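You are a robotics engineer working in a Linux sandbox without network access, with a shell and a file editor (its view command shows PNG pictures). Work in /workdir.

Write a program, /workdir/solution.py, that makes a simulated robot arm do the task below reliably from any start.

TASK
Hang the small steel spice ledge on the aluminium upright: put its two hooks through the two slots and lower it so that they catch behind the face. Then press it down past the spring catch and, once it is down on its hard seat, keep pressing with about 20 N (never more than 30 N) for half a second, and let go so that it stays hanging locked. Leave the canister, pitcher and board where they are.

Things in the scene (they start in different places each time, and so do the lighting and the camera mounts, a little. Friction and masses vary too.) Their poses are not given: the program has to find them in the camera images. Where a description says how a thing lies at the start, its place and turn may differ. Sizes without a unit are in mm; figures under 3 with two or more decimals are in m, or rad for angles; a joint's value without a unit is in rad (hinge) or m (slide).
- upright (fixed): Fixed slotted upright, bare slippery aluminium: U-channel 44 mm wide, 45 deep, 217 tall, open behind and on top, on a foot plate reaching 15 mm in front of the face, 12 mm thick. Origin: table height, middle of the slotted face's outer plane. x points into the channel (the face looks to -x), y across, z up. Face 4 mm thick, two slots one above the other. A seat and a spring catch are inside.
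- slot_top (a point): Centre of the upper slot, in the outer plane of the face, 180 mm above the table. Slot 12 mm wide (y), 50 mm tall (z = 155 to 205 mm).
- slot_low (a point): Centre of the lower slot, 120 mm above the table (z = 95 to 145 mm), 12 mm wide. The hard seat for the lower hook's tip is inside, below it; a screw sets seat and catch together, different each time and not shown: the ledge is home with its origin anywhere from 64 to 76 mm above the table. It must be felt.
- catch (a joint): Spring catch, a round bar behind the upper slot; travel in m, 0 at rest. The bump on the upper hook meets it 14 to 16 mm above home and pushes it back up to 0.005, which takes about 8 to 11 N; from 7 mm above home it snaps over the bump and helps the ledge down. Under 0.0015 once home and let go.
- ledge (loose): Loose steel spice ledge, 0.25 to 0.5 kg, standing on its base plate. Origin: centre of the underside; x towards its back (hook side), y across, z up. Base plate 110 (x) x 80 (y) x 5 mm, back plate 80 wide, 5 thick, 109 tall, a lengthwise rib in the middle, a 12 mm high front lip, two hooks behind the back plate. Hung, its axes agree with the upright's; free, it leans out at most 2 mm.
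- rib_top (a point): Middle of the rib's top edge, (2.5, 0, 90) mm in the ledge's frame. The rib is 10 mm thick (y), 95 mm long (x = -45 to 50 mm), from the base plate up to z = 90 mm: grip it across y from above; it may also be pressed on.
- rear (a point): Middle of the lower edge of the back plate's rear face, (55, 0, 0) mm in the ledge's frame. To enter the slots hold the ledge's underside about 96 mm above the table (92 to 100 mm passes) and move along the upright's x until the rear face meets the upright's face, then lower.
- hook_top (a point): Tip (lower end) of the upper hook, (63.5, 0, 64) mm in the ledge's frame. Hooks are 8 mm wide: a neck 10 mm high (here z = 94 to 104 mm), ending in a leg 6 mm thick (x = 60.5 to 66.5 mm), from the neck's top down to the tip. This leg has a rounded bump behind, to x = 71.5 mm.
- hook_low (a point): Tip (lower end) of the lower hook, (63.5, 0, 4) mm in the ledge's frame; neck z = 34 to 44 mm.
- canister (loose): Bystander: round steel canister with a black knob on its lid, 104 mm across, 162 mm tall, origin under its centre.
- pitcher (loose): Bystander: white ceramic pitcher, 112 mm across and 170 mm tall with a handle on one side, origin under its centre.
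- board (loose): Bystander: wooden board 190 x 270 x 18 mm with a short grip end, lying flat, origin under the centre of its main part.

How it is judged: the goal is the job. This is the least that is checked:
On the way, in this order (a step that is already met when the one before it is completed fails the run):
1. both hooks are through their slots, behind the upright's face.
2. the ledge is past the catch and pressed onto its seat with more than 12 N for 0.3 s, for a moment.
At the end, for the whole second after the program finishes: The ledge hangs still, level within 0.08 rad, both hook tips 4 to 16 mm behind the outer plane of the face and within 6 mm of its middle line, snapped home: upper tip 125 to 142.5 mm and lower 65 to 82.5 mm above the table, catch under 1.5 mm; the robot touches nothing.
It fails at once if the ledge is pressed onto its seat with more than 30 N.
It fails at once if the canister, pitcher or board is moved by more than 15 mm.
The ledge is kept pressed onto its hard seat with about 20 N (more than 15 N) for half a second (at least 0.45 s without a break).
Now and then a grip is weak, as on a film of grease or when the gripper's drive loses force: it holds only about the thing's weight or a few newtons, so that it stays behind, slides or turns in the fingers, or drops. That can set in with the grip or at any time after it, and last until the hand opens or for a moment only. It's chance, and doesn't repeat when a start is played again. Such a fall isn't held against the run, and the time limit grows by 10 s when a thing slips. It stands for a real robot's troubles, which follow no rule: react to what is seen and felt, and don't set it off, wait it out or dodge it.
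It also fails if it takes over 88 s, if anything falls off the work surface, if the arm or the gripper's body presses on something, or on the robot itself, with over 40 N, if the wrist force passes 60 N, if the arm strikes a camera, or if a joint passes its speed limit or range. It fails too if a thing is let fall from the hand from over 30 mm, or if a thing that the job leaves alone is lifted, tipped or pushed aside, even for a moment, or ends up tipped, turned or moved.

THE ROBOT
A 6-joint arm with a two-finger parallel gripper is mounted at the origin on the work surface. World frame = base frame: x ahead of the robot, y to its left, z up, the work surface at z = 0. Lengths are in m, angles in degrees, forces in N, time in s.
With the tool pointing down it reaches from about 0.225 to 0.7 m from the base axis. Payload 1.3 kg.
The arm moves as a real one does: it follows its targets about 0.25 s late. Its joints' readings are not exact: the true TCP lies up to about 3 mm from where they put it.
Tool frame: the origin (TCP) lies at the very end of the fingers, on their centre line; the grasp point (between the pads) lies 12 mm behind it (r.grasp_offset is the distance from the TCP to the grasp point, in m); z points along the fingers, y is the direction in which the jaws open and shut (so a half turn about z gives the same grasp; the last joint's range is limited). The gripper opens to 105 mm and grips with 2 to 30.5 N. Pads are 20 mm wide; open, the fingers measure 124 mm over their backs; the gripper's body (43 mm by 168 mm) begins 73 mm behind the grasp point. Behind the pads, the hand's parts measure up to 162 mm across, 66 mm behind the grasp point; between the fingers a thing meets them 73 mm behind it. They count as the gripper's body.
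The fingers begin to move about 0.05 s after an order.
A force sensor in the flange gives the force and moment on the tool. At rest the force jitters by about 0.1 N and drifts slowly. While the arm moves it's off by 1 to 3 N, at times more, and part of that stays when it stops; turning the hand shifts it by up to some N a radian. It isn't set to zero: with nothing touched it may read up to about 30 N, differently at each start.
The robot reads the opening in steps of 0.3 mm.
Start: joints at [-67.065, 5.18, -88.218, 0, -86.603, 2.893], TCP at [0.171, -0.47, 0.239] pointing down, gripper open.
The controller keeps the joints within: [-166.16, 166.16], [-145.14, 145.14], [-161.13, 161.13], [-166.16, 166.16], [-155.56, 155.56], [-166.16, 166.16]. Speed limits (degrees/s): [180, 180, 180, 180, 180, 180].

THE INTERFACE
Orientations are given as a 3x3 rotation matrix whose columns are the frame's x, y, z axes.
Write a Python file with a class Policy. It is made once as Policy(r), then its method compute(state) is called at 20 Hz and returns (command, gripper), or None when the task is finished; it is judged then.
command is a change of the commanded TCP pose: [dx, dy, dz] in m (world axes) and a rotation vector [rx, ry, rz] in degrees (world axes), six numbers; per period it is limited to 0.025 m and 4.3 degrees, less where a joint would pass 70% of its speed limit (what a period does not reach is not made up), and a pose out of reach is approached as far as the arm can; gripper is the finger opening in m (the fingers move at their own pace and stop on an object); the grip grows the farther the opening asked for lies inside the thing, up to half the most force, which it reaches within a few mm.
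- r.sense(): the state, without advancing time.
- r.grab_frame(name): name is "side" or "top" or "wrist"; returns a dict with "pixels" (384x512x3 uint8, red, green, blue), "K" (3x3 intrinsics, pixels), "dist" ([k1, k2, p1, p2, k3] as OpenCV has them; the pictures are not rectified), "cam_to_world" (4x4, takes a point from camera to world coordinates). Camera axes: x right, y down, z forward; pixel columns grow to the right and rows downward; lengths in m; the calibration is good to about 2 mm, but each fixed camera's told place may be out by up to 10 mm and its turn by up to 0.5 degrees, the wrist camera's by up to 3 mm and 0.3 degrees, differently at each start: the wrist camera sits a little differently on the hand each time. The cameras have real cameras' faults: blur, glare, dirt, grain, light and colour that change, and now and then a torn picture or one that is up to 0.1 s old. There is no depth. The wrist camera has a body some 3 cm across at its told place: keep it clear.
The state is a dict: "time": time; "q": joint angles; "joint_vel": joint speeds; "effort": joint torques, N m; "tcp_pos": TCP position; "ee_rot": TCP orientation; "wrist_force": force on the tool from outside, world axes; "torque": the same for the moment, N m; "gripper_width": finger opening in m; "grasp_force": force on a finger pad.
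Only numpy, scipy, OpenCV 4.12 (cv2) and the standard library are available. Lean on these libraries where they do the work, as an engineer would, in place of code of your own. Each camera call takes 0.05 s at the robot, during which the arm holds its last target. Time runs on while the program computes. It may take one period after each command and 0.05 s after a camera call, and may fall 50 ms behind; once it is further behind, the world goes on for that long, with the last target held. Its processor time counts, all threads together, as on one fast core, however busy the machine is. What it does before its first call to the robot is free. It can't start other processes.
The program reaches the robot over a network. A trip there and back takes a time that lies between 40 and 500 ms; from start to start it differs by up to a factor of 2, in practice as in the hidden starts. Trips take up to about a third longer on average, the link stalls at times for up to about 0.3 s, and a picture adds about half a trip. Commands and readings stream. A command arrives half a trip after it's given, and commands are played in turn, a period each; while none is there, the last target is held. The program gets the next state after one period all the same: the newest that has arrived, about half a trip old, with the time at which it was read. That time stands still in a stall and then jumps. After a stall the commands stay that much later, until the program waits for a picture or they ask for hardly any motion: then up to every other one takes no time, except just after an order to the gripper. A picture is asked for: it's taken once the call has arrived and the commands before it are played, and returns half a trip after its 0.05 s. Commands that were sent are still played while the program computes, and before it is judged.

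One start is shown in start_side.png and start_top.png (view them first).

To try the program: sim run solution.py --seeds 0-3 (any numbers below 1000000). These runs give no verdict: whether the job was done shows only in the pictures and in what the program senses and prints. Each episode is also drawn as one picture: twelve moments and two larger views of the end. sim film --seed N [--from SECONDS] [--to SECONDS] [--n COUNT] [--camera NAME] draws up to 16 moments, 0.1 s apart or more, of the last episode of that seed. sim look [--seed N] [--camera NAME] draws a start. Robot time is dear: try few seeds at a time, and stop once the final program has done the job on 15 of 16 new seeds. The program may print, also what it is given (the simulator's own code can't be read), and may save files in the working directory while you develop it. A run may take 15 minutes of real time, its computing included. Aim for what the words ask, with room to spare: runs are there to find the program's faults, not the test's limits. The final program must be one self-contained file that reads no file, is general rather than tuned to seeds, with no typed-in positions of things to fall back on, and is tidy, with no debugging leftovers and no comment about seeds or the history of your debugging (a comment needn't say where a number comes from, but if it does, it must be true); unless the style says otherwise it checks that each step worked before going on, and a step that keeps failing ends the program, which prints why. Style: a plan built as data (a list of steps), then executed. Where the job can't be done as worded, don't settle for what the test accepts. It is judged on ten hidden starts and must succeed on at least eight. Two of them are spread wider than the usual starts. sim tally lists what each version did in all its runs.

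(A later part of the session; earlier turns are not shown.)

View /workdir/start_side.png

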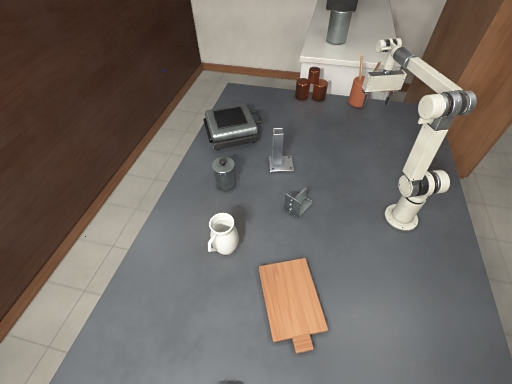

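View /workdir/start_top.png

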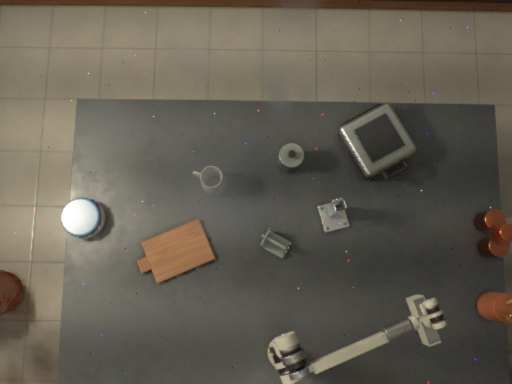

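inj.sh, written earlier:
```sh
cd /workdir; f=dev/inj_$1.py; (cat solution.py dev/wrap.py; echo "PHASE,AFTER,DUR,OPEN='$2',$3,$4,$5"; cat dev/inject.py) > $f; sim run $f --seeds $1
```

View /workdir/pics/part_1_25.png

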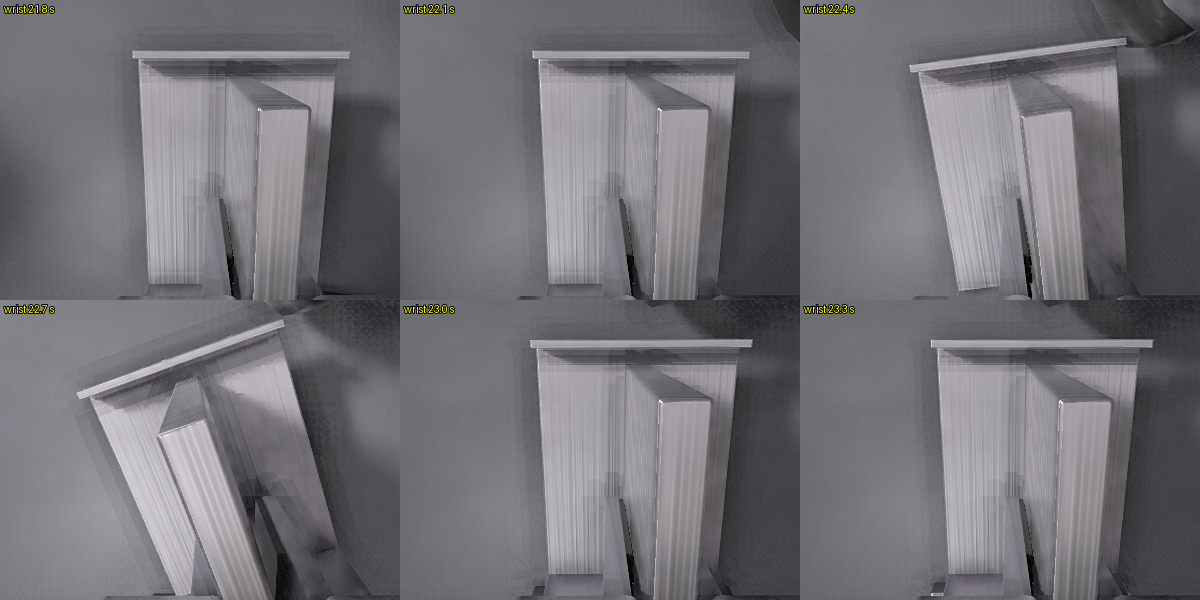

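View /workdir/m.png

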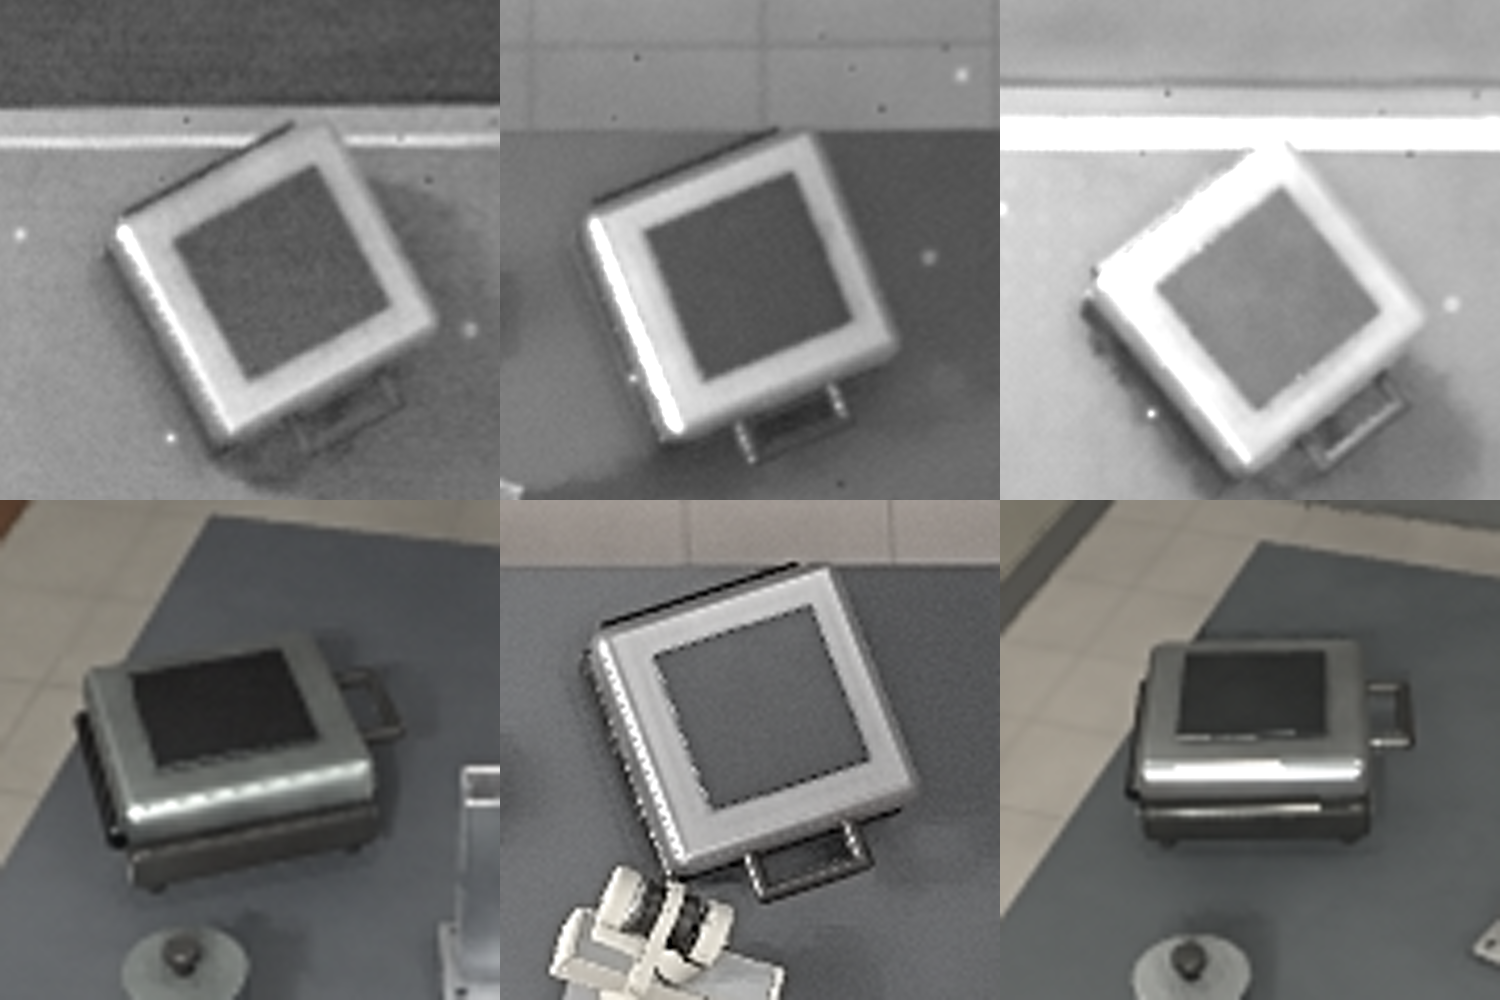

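```bash
cd /workdir; PYTHONPATH=dev python3 - <<'E'
from ed import *
import ed
rep("FINGER = Shape(","GRILL = Shape([(-120, 120, -120, 120, 99, 100), (-78, 78, -78, 78, 119, 120)], 20)  # lid, panel\nFINGER = Shape(")
rep("def fit_standing(",'''def find_grill(top, near):
    """Posts along the outline of the table grill, if there is one, with room for its handle."""
    fits = top.search(GRILL, turned(GRILL, near, range(0, 90, 5)), 2.5, 240, 4)
    score, T = top.search(GRILL, [fits[0][1] @ pose(yaw=yaw) for yaw in range(-4, 5)], 1.5, 5, 1)[0]
    if score < 0.55:
        return []
    side = [(0.103, y, 0) for y in np.linspace(-0.103, 0.103, 7)[1:]] + [(0.155, y, 0) for y in (-0.04, 0.04)]
    return [Post(p[:2], 0.02, 0.125) for yaw in range(0, 360, 90) for p in apply(T @ pose(yaw=yaw), side)]


def fit_standing(''')
rep("class StepFailed(",'''Post = collections.namedtuple("Post", "centre radius height")   # a round obstacle


class StepFailed(''')
rep("GOOD_FIT, SURE_FIT = 0.38, 0.66\n\n\n","GOOD_FIT, SURE_FIT = 0.38, 0.66\n\n")
rep("HIGH_CARRY_Z = 28 * MM, 190 * MM","HIGH_CARRY_Z = 28 * MM, 185 * MM")
between("    def __init__(self, upright, bystanders","        self.flat = ",'''    def __init__(self, upright, posts, board, grip):
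        walls = apply(upright, np.array([(x, y, 0) for x in (4, 41) for y in (-18, 0, 18)]) * MM)
        self.posts = posts + [Post(p[:2], 6 * MM, 0.217) for p in walls]
''')
rep('''        self.hand_outline = [(-22 - 150 * lean, 22, -84, 84),     # gripper body
                             (0, 85 - 130 * lean, -2, 36)]        # wrist camera
''','''        self.body, self.camera = (-22 - 150 * lean, 22, -84, 84), (0, 85 - 130 * lean, -2, 36)
''')
rep('''        for centre, radius in self.tall:
            p = (centre - place) / turn
            gaps = [box_distance(p, box) for box in self.hand_outline]
''','''        for centre, radius, height in self.posts:
            p = (complex(*centre) - place) / turn
            gaps = [box_distance(p, self.body)]
            if height > self.CAMERA_HEADROOM:
                gaps.append(box_distance(p, self.camera))
''')
rep("(55, 72, -4, 4)]     # plate, hooks\n","(55, 72, -4, 4)]     # plate, hooks\n    CAMERA_HEADROOM = 0.13\n")
between("    def route(self","        axes, first",'''    def route(self, start, goal, park_twist=None):
        """Roomy path of hand states, at the start's height and tilt, to the goal; or None.

        Given a range for the last joint, it ends instead at a bare place on the way,
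        fit for setting the ledge down.
        """
''')
rep('''        if park:
            bare = (room > 0.04) & (footing > 0.015) & (joint > 50)''','''        if park_twist:
            bare = (room > 0.03) & (footing > 0.01) & (joint >= park_twist[0]) & (joint < park_twist[1])''')
rep("        self.bystanders = []                # circles, as the top camera places them","        self.posts = []                     # the things to avoid, as the top camera places them")
rep("        self.grip, self.backwards = None, False\n","        self.grip, self.backwards = None, False\n        self.stage_x = STAGE_X              # where the ledge is brought to the slots' height\n")
between("    def floor_plan","            for aside in",'''    def floor_plan(self, grip, backwards=False, above=0.0):
        posts = [p._replace(centre=p.centre + self.top_error) for p in self.posts if p.height > above]
        return FloorPlan(self.upright, posts, pose(*self.top_error) @ self.board,
                         grip_pose(grip, backwards))

    def stage(self, grip, z=ENTRY_Z):
        return hand_state(self.upright @ pose(self.stage_x, 0, z) @ grip_pose(grip))

    def choose_stage(self):
        """As far from the face as clears the foot plate, or nearer if something stands there."""
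        xs = np.linspace(STAGE_X, CLEAR_X, 7)
        hands = np.array([hand_state(self.upright @ pose(x) @ grip_pose(GRIPS[0])) for x in xs])
        self.stage_x = xs[self.floor_plan(GRIPS[0]).room(hands).argmax()]

    def hanging_grip(self, z=ENTRY_Z):
        return next((g for g in GRIPS if spare_reach(self.stage(g, z)) > 6 * MM), GRIPS[-1])

    def low_route(self, grip, start):
        plan, stage = self.floor_plan(grip), self.stage(grip)
        return plan.route(start, stage) if plan.room(stage) > 10 * MM else None

    def choose_grip(self):
        """Choose the grip; return how far aside of the rib the open hand must come down."""
        forwards = self.hanging_grip()
        if self.low_route(forwards, hand_state(self.ledge @ pose(z=CARRY_Z) @ grip_pose(forwards))) is None:
            forwards = self.hanging_grip(HIGH_CARRY_Z)
        options = []
        for grip, backwards in ((forwards, False), (GRIPS[0], True)):
''')
rep("        self.bystanders = [(canister, 0.054), (pitcher, 0.056), (find_handle(top, pitcher), 0.015)]\n",
'''        self.posts = [Post(canister, 0.054, 0.162), Post(pitcher, 0.056, 0.17),
                      Post(find_handle(top, pitcher), 0.015, 0.17)]
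        self.posts += [p for p in find_grill(top, middle) if np.linalg.norm(p.centre - middle) < 0.35]
''')
rep('''                                      - apply(rough, UPRIGHT.centre))[:2]
''','''                                      - apply(rough, UPRIGHT.centre))[:2]
                    self.choose_stage()
''')
between("    def carry(self","    # Hanging it",'''    def carry(self):
        """Bring the ledge to the front of the upright; if it is held backwards or aslant, regrip."""
        arm = self.arm
        regrip = self.backwards or abs(lean_of(tool_pose(arm.target) @ self.held)) > 2.2
        if regrip:
            twists = (50, 130) if self.backwards else (0, 140)
            path = self.floor_plan(self.grip, self.backwards).route(arm.target, self.stage(self.grip), twists)
        else:
            path = self.low_route(self.grip, arm.target)
        if path is None and not regrip:
            path = self.floor_plan(self.grip, above=HIGH_CARRY_Z).route(
                arm.at_height(self.grip.z + HIGH_CARRY_Z), self.stage(self.grip))
            if path is not None:
                yield from arm.move(path[0], 0.15, self.watch_grip)
        if path is None:
            raise StepFailed("there is no way to the front of the upright")
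        yield from arm.follow(path, 0.12, self.watch_grip)
        if regrip:
            return "set down"
        yield from self.check_grip()

''')
rep("self.hand_for(STAGE_X, ENTRY_Z)","self.hand_for(self.stage_x, ENTRY_Z)")
save()
E
cat > dev/plan_test.py <<'E'
import sys;sys.path.insert(0,'.')
from solution import *
import pickle,glob,time,types
np.set_printoptions(precision=3,suppress=True,linewidth=170)
p0=pickle.load(open('data/p0.pkl','rb'));I=[]
cases=[(n,[f for m,f in pickle.load(open(n,'rb'))['frames'] if m=='top'][0],pickle.load(open(n,'rb'))['upright']) for n in sorted(glob.glob('data/r*.pkl'))[:5]]
cases+=[(i,dict(p0['top'],pixels=cv2.imread(f'pics/look_{i}.png')),None) for i in [*range(1,7),*range(15,39)]]
for n,f,U in cases:
    j=Job(Arm(types.SimpleNamespace(sense=lambda:p0['st'],grab_frame=lambda _:f)));t=time.time()
    list(j.survey());t1=time.time()
    if U is not None: j.top_error=(apply(U,UPRIGHT.centre)-apply(j.upright,UPRIGHT.centre))[:2];j.upright=U;j.ledge=pose(*j.top_error)@j.ledge
    j.choose_stage();a=j.choose_grip();h=j.aim_at_ledge();h[2]+=CARRY_Z;fp=j.floor_plan(j.grip,j.backwards)
    p=fp.route(h,j.stage(j.grip),(50,130)) if j.backwards else j.low_route(j.grip,h);kind='low'
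    if p is None: h[2]=j.grip.z+HIGH_CARRY_Z;fp=j.floor_plan(j.grip,above=HIGH_CARRY_Z);p=fp.route(h,j.stage(j.grip));kind='HIGH'
    print(n,'posts',len(j.posts),'stage %.0f room %.0f'%(j.stage_x*1e3,1e3*j.floor_plan(j.grip).room(j.stage(j.grip))),j.grip.tilt,j.backwards,a,kind,None if p is None else '%.0f'%(fp.room(p).min()*1e3),'cpu %.1f %.1f'%(t1-t,time.time()-t1))
    if '291237' in str(n): print('  room at recorded knock',[round(1e3*j.floor_plan(GRIPS[0]).room(hand_state(U@tool_pose((x,y,.04,180,0))))) for x,y in((-.0905,-.0515),(-.0925,-.038),(-.074,0))])
    v=View([f],2);im=cv2.cvtColor(np.clip(v.grey,0,255).astype(np.uint8),8);px=lambda q:tuple(np.rint(v.project(np.array(q))).astype(int))
    for q in j.posts: cv2.circle(im,px([*q.centre,q.height-.02]),int(q.radius*485),(0,255,0))
    for q in v.edges(BOARD,j.board)[1]: cv2.circle(im,tuple(q.astype(int)),1,(255,0,0),-1)
    for q in ([] if p is None else p): cv2.circle(im,px([*(q[:2]-j.top_error),.03]),1,(0,0,255),-1)
    I.append(cv2.resize(im[220:580,300:860],(400,257),interpolation=cv2.INTER_AREA))
cv2.imwrite('m.png',np.vstack([np.hstack(I[k:k+5]) for k in range(0,35,5)]))
E
python3 dev/plan_test.py
```

View /workdir/m.png

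```text
data/r281897.pkl posts 3 stage -88 room 14 0 False 0.0 low 14 cpu 0.8 0.0
data/r291237.pkl posts 16 stage -88 room 14 0 False 0.0 low 13 cpu 0.7 0.1
  room at recorded knock [8, 0, 14]
data/r291424.pkl posts 12 stage -78 room 4 0 False 0.0 HIGH 4 cpu 0.8 0.0
data/r294477.pkl posts 5 stage -88 room 14 0 True 0.0 low 119 cpu 0.8 0.1
data/r296670.pkl posts 12 stage -88 room 14 0 False 0.0 low 14 cpu 0.8 0.1
1 posts 12 stage -88 room 14 0 False 0.0 low 14 cpu 0.7 0.1
2 posts 3 stage -88 room 14 0 False 0.0 low 14 cpu 0.8 0.0
3 posts 13 stage -88 room 14 0 False 0.0 low 14 cpu 0.8 0.1
4 posts 16 stage -88 room 14 0 False 0.0 low 14 cpu 0.8 0.1
5 posts 12 stage -88 room 14 0 False 0.0 low 14 cpu 0.8 0.1
6 posts 16 stage -88 room 10 8 False 0.0 low 10 cpu 0.7 0.1
15 posts 11 stage -88 room 14 0 False 0.0 low 14 cpu 0.7 0.1
16 posts 3 stage -88 room 14 0 False 0.0 low 14 cpu 0.7 0.0
17 posts 5 stage -76 room -3 0 False 0.0 HIGH 2 cpu 0.8 0.0
18 posts 6 stage -88 room 14 0 False 0.0 low 14 cpu 0.8 0.0
19 posts 9 stage -88 room 14 0 False 0.0 low 14 cpu 0.6 0.1
20 posts 16 stage -80 room 6 0 False 0.0 HIGH 6 cpu 0.7 0.0
21 posts 12 stage -88 room 14 0 False 0.0 low 14 cpu 0.8 0.1
22 posts 17 stage -78 room 4 0 False 0.0 HIGH 4 cpu 0.7 0.0
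23 posts 12 stage -88 room 14 0 False 0.0 low 14 cpu 0.7 0.1
24 posts 6 stage -88 room 14 0 True 0.0 low 103 cpu 0.8 0.1
25 posts 12 stage -78 room 4 0 False 0.0 HIGH 4 cpu 0.8 0.0
26 posts 3 stage -88 room 14 0 True 0.0 low 101 cpu 0.7 0.1
27 posts 5 stage -88 room 14 0 False 0.0 low 14 cpu 0.7 0.1
28 posts 5 stage -88 room 14 0 False 0.0 low 14 cpu 0.7 0.1
29 posts 18 stage -76 room -1 0 False 0.0 HIGH 2 cpu 0.8 0.0
30 posts 13 stage -88 room 14 0 False 0.0 low 14 cpu 0.8 0.1
31 posts 3 stage -88 room 14 0 False 0.016 low -1 cpu 0.8 0.1
32 posts 5 stage -86 room 12 0 False 0.0 HIGH 12 cpu 0.9 0.1
33 posts 8 stage -88 room 14 0 False 0.0 low 13 cpu 0.7 0.1
34 posts 17 stage -88 room 14 15 False 0.0 low 13 cpu 0.7 0.1
35 posts 15 stage -88 room 14 0 False 0.0 low 14 cpu 0.8 0.1
36 posts 10 stage -88 room 14 0 False 0.0 low 14 cpu 0.6 0.1
37 posts 16 stage -88 room 14 8 False 0.0 low 11 cpu 0.7 0.1
38 posts 17 stage -88 room 14 8 False 0.0 low 14 cpu 0.7 0.1
```

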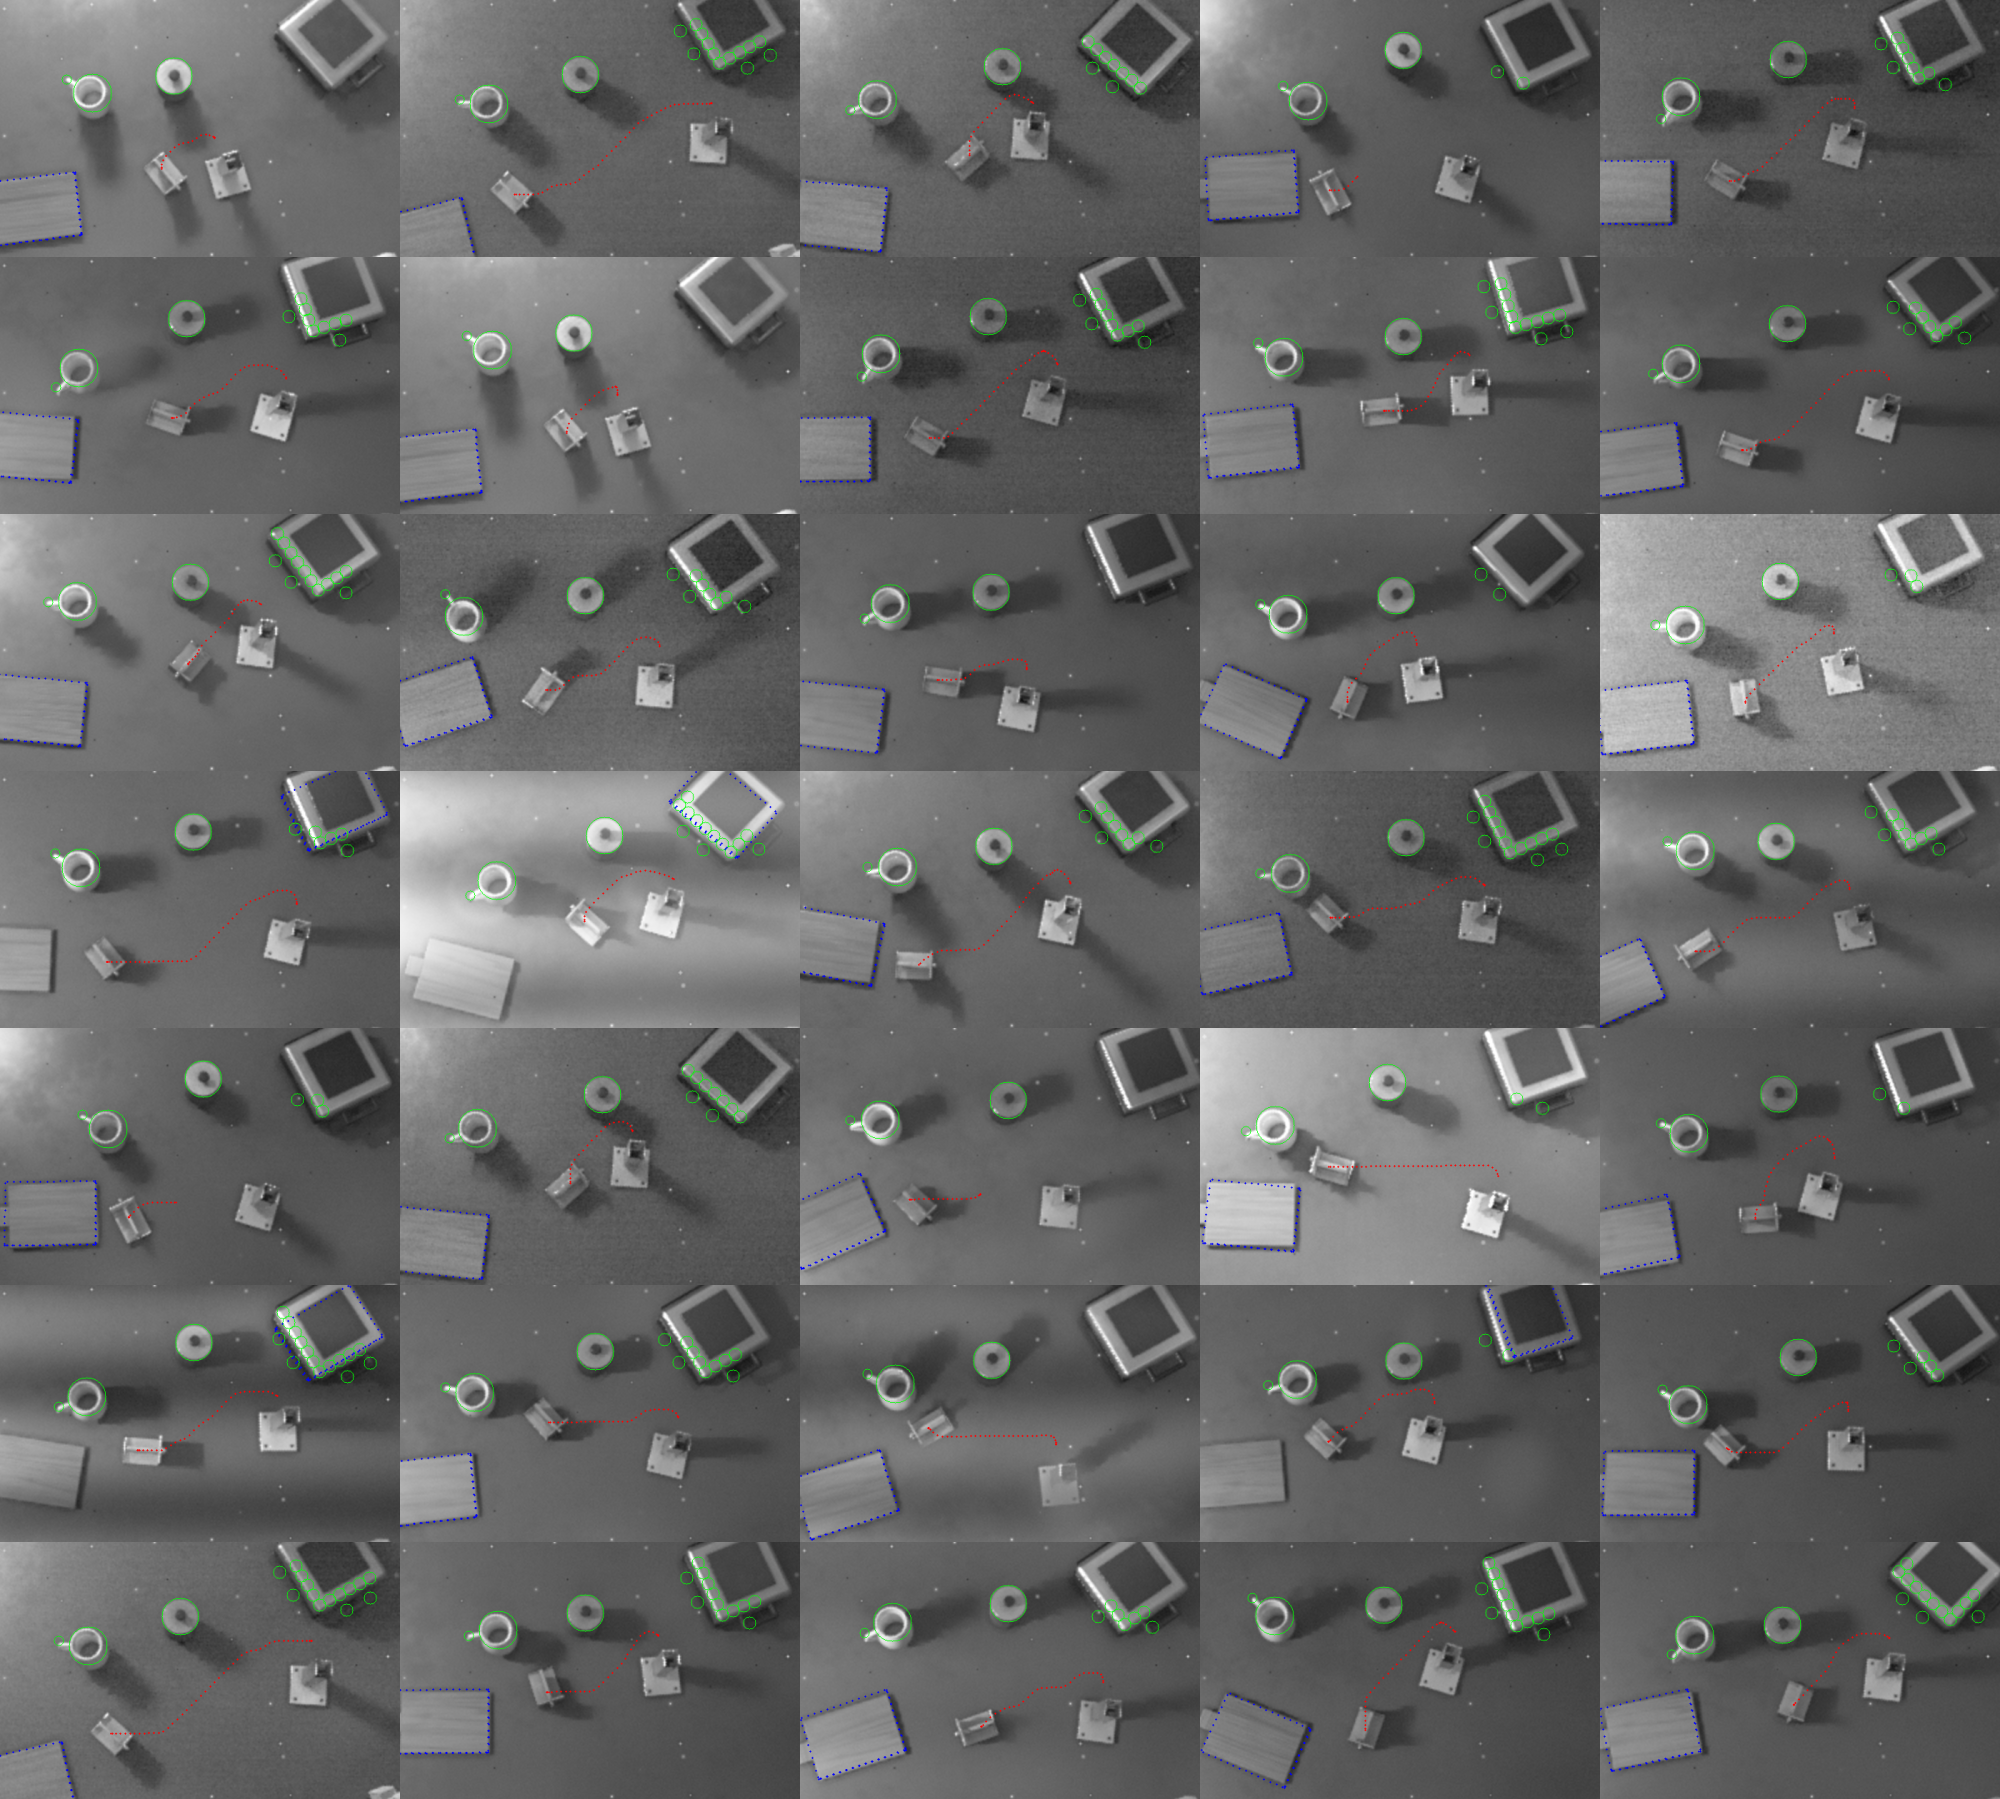

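```bash
cd /workdir; PYTHONPATH=dev python3 - <<'E'
from ed import *
between("def find_handle","def fit_standing",'''def edge_strength(top, points):
    energy = cv2.GaussianBlur(np.abs(top.field(1.5)[0]), None, 3)
    return ndimage.map_coordinates(energy, top.project(points).T[::-1], order=1)


def find_handle(top, pitcher):
    """The point beside the pitcher with the most edges around it."""
    angle = np.radians(np.arange(0, 360, 10))
    ring = np.c_[pitcher + 0.085 * np.c_[np.cos(angle), np.sin(angle)], np.full(len(angle), 0.11)]
    return ring[edge_strength(top, ring).argmax(), :2]


def find_grill(top, near):
    """Posts along the near outline and handle of the table grill, if there is one."""
    fits = top.search(GRILL, turned(GRILL, near, range(0, 90, 5)), 2.5, 240, 4)
    score, T = top.search(GRILL, [fits[0][1] @ pose(yaw=yaw) for yaw in range(-4, 5)], 1.5, 5, 1)[0]
    if score < 0.55:
        return []
    wall = [(0.103, y, 0) for y in np.linspace(-0.103, 0.103, 7)]
    handle = [(0.155, y, 0.09) for y in (-0.045, 0, 0.045)]
    sides = sorted((T @ pose(yaw=yaw) for yaw in range(0, 360, 90)),
                   key=lambda side: side[:2, 0] @ (T[:2, 3] - near))[:2]
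    front = max(sides, key=lambda side: edge_strength(top, apply(side, handle)).sum())
    outline = np.vstack([apply(side, wall) for side in sides] + [apply(front, handle)])
    return [Post(p[:2], 0.02, 0.125) for p in outline]


def find_board(top, near):
    fits = top.search(BOARD, turned(BOARD, near, range(0, 180, 4)), 2.5, 200, 4)
    return next((T for _, T in fits if np.hypot(*T[:2, 3]) < 0.85), fits[0][1])


''')
rep('''        self.posts = [Post(canister, 0.054, 0.162), Post(pitcher, 0.056, 0.17),
                      Post(find_handle(top, pitcher), 0.015, 0.17)]
        self.posts += [p for p in find_grill(top, middle) if np.linalg.norm(p.centre - middle) < 0.35]
        everywhere = turned(BOARD, np.mean(spots, axis=0), range(0, 180, 6))
        self.board = top.search(BOARD, everywhere, 2.5, 260, 5)[0][1]
''','''        self.posts = [Post(canister, 0.054, 0.145), Post(canister, 0.02, 0.162),
                      Post(pitcher, 0.056, 0.17), Post(find_handle(top, pitcher), 0.015, 0.17),
                      *find_grill(top, middle)]
''')
rep("        self.ledge = ledges[0]\n","        self.ledge = ledges[0]\n        self.board = find_board(top, self.ledge[:2, 3])\n")
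rep("    CAMERA_HEADROOM = 0.13\n","    CAMERA_HEADROOM = 0.115                                   # above the TCP\n")
rep('''        x, y, _, yaw, _ = hands.T
        gap, place, turn = np.inf, x + 1j * y, np.exp(1j * np.radians(yaw))
        for centre''','''        x, y, z, yaw, _ = hands.T
        gap, place, turn = np.inf, x + 1j * y, np.exp(1j * np.radians(yaw))
        for centre''')
rep("if height > self.CAMERA_HEADROOM:","if height > np.min(z) + self.CAMERA_HEADROOM:")
rep("hand_state(self.upright @ pose(x) @ grip_pose(GRIPS[0]))","hand_state(self.upright @ pose(x, 0, CARRY_Z) @ grip_pose(GRIPS[0]))")
rep("plan, stage = self.floor_plan(grip), self.stage(grip)","plan, stage = self.floor_plan(grip), self.stage(grip, CARRY_Z)")
rep("plan.room(stage) > 10 * MM","plan.room(stage) > 8 * MM")
save()
E
python3 dev/plan_test.py | grep -v "low 14"; bash dev/inj.sh 22 carry 1.0 99 0.00998;  bash dev/inj.sh 8 press 0.5 99 0.00998
```

View /workdir/m.png

```text
data/r291237.pkl posts 21 stage -88 room 14 0 False 0.0 low 13 cpu 0.7 0.1
  room at recorded knock [8, 0, 14]
data/r291424.pkl posts 21 stage -78 room 4 0 False 0.0 HIGH 4 cpu 0.7 0.0
data/r294477.pkl posts 21 stage -88 room 14 0 True 0.0 low 119 cpu 0.6 0.1
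6 posts 21 stage -84 room 10 15 False 0.0 HIGH 10 cpu 0.7 0.1
17 posts 21 stage -82 room 7 0 False 0.0 HIGH 8 cpu 0.7 0.0
20 posts 21 stage -80 room 6 0 False 0.0 HIGH 6 cpu 0.7 0.0
22 posts 21 stage -78 room 4 0 False 0.0 HIGH 4 cpu 0.7 0.0
24 posts 21 stage -88 room 14 0 True 0.0 low 103 cpu 0.7 0.1
25 posts 21 stage -78 room 4 0 False 0.0 HIGH 4 cpu 0.7 0.0
26 posts 21 stage -88 room 14 0 True 0.0 low 101 cpu 0.6 0.1
31 posts 21 stage -88 room 14 0 False 0.016 low -1 cpu 0.8 0.1
32 posts 21 stage -86 room 12 0 False 0.0 HIGH 12 cpu 0.9 0.1
33 posts 21 stage -88 room 14 0 False 0.0 low 13 cpu 0.7 0.1
34 posts 21 stage -88 room 14 15 False 0.0 low 13 cpu 0.7 0.1
37 posts 21 stage -88 room 14 8 False 0.0 low 12 cpu 0.6 0.1
38 posts 21 stage -80 room 6 15 False 0.0 HIGH 6 cpu 0.7 0.0
seed 22: ran (52.31 s, 4.34 s of it while the program computed)
  peaks (forces smoothed over 0.04 s; joint_speed as a share of its limit): {'wrist_N': 16.1, 'joint_speed': 0.39}
  printed:
    0.0 survey F [ -2.16  -5.75 -10.28] d 0.00 w 105.1 g 0.0 
          fit_standing 0.86 [ 462.44 -171.69   -2.49] [-174.71   -0.05    0.21] cpu 0.17
          fit_standing 0.86 [ 462.48 -171.73   -2.37] [-174.72   -0.06    0.21] cpu 0.18
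    5.1 measure upright F [ 0.51 -6.93 -9.61] d 0.68 w 105.1 g 0.0 
          fit_standing 0.85 [594.31 205.73  -2.66] [121.45   0.03  -0.05] cpu 0.25
    8.2 measure ledge F [ -2.27  -6.12 -10.18] d 0.62 w 105.1 g 0.0 
    data/r286687.pkl
    13.3 reach down F [-0.68 -0.18 -0.05] d 0.62 w 72.1 g 0.0 [-151.59 -356.12    3.  ] [-63.83   0.05  -0.02]
          fit_new_grip 0.80 [ 14.1   -0.64 -15.04] [-179.71    0.21   -0.15] cpu 0.34
    14.3 close F [-0.98  0.57  0.54] d 0.60 w 10.0 g 15.2 [-151.23 -355.8    -1.23] [-63.55   0.26  -0.19]
          fit_old_grip 0.82 [ 14.42  -0.67 -15.16] [-179.66    0.91   -0.16] cpu 0.03
    16.5 lift F [-0.14 -0.34 -4.73] d 0.60 w 10.0 g 15.2 [-151.04 -355.45   26.55] [-63.49   0.95  -0.16]
    INJECT real grip 1.0656490456312895
          fit_old_grip 0.80 [ 12.51  -0.46 -41.89] [-179.78    0.36   -0.17] cpu 0.46
          fit_old_grip 0.80 [ 12.44  -0.47 -41.89] [-179.77    0.35   -0.17] cpu 0.47
    22.0 carry F [-2.59 -2.05  0.35] d 0.60 w 10.0 g 15.0 [-86.5    0.5   -0.11] [ 0.23  0.4  -0.17]
    'carry' failed: the ledge has slipped in the fingers; going on with 'set down'.
          fit_old_grip 0.81 [ 12.46  -0.47 -41.91] [-179.78    0.36   -0.17] cpu 0.46
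          fit_new_grip 0.81 [ 12.1   -0.33 -44.61] [-179.79    0.14    0.21] cpu 0.35
    26.4 set down F [0.18 0.2  0.57] d 0.59 w 40.1 g 0.0 [-85.     0.23   2.97] [0.19 0.05 0.  ]
          fit_new_grip 0.77 [ 13.96  -0.44 -13.83] [-179.97    0.22   -0.06] cpu 0.32
    27.3 close F [0.05 0.39 0.86] d 0.59 w 10.0 g 15.0 [-84.95   0.62  -0.05] [ 0.22  0.28 -0.07]
          fit_old_grip 0.78 [ 14.07  -0.37 -13.65] [-179.96    0.44   -0.09] cpu 0.03
    29.5 lift F [-0.26  0.12 -3.57] d 0.59 w 10.0 g 15.0 [-84.93   0.6   28.09] [ 0.23  0.47 -0.09]
          fit_old_grip 0.78 [ 14.09  -0.38 -13.58] [-179.96    0.41   -0.09] cpu 0.03
    30.3 carry F [-0.26 -0.19 -3.62] d 0.59 w 10.0 g 15.0 [-84.97   0.63  28.18] [ 0.23  0.45 -0.09]
          fit_old_grip 0.77 [ 14.02  -0.27 -13.41] [-179.97    0.26   -0.07] cpu 0.03
    33.7 line up F [ 0.18  0.29 -3.55] d 0.59 w 10.0 g 15.2 [-76.42  -0.03  96.7 ] [-0.    0.3  -0.07]
          fit_old_grip 0.75 [ 13.96  -0.19 -13.22] [-179.98    0.06   -0.07] cpu 0.03
    38.6 insert F [6.01 0.34 0.  ] d 0.59 w 10.0 g 15.0 [-55.13  -0.14  97.52] [ 0.01  0.26 -0.03]
          fit_old_grip 0.73 [ 13.43  -0.34 -13.62] [-179.96   -1.05   -0.09] cpu 0.03
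    47.9 press F [-0.72  3.66 16.08] d 0.59 w 10.0 g 15.0 [-54.96   0.38  68.59] [-0.03 -0.8  -0.07]
    48.3 let go F [-0.07  0.14  3.65] d 0.59 w 35.6 g 0.0 [-51.99   0.02  65.25] [-0.08 -1.19 -0.2 ]
          fit_standing 0.74 [ 518.44 -166.75   65.08] [-174.44   -0.24    0.12] cpu 0.06
    50.9 inspect F [-0.22  0.43  3.05] d 0.60 w 105.1 g 15.0 [-54.71   0.29 229.14] [ 0.   -0.82 -0.1 ]
    The ledge hangs locked on the upright.
seed 22 drawn, picture: /workdir/pics/film_13_22.png
1 run
seed 8: ran (47.13 s, 1.96 s of it while the program computed)
  peaks (forces smoothed over 0.04 s; joint_speed as a share of its limit): {'wrist_N': 14.32, 'joint_speed': 0.4}
  printed:
    0.0 survey F [-0.24 -0.09  4.67] d 0.00 w 105.1 g 0.0 
          fit_standing 0.82 [569.05 -91.31  -1.32] [-170.18    0.04    0.17] cpu 0.21
          fit_standing 0.83 [569.01 -91.31  -1.48] [-170.15    0.05    0.16] cpu 0.18
    5.1 measure upright F [9.45 1.43 4.89] d 0.52 w 105.1 g 0.0 
          fit_standing 0.84 [465.97 122.28  -0.51] [158.22  -0.11   0.14] cpu 0.23
    7.4 measure ledge F [ 6.13 -1.14  4.18] d 0.52 w 105.1 g 0.0 
    data/r315202.pkl
    12.5 reach down F [-0.06 -0.03 -0.04] d 0.52 w 40.1 g 0.0 [  64.83 -227.65    2.04] [-31.62   0.05  -0.02]
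          fit_new_grip 0.73 [ 13.72   0.94 -11.9 ] [179.88   0.08  -0.03] cpu 0.31
    13.3 close F [-0.76 -0.38  0.37] d 0.53 w 10.0 g 15.2 [  64.61 -228.49    0.88] [-31.73   0.14  -0.03]
          fit_old_grip 0.74 [ 13.7    0.99 -11.69] [179.87  -0.12  -0.03] cpu 0.03
    15.3 lift F [-0.4  -0.2  -4.22] d 0.53 w 10.0 g 15.2 [  64.76 -228.59   28.98] [-31.75  -0.08  -0.02]
          fit_old_grip 0.78 [ 14.19   1.26 -11.88] [179.89   0.54  -0.02] cpu 0.04
    21.1 carry F [ 3.45 -0.79 -3.73] d 0.53 w 10.0 g 15.2 [-82.23  -1.3  185.84] [-0.1   0.57 -0.02]
          fit_old_grip 0.78 [ 14.07   1.19 -12.11] [179.87   0.55  -0.03] cpu 0.03
    24.6 line up F [ 3.79 -1.39 -3.99] d 0.53 w 10.0 g 15.2 [-76.65  -0.01  96.81] [ 0.    0.58 -0.04]
          fit_old_grip 0.83 [ 14.2    1.15 -12.14] [179.85   0.36  -0.03] cpu 0.04
    28.8 insert F [5.79 0.81 0.32] d 0.53 w 10.0 g 15.3 [-55.78   0.07  97.53] [-0.01  0.55 -0.01]
    INJECT real grip 1.51314502581954
          fit_old_grip 0.79 [11.52  0.68 -6.5 ] [179.89  -1.2    0.22] cpu 0.04
    43.0 press F [-5.9   2.4  15.92] d 0.53 w 10.0 g 15.0 [-55.6    0.97  72.66] [ 0.05 -0.54  0.36]
    43.3 let go F [-1.79 -0.08 12.11] d 0.53 w 34.8 g 0.0 [-56.02   1.15  72.6 ] [ 0.07 -0.46  0.39]
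          fit_standing 0.79 [624.08 -82.57  71.41] [-169.69   -0.3     0.79] cpu 0.06
    45.7 inspect F [-0.44 -0.29  2.53] d 0.53 w 105.1 g 15.0 [-54.81   0.92 235.22] [ 0.07 -0.65  0.21]
    The ledge hangs locked on the upright.
seed 8 drawn, picture: /workdir/pics/film_14_8.png
1 run
```

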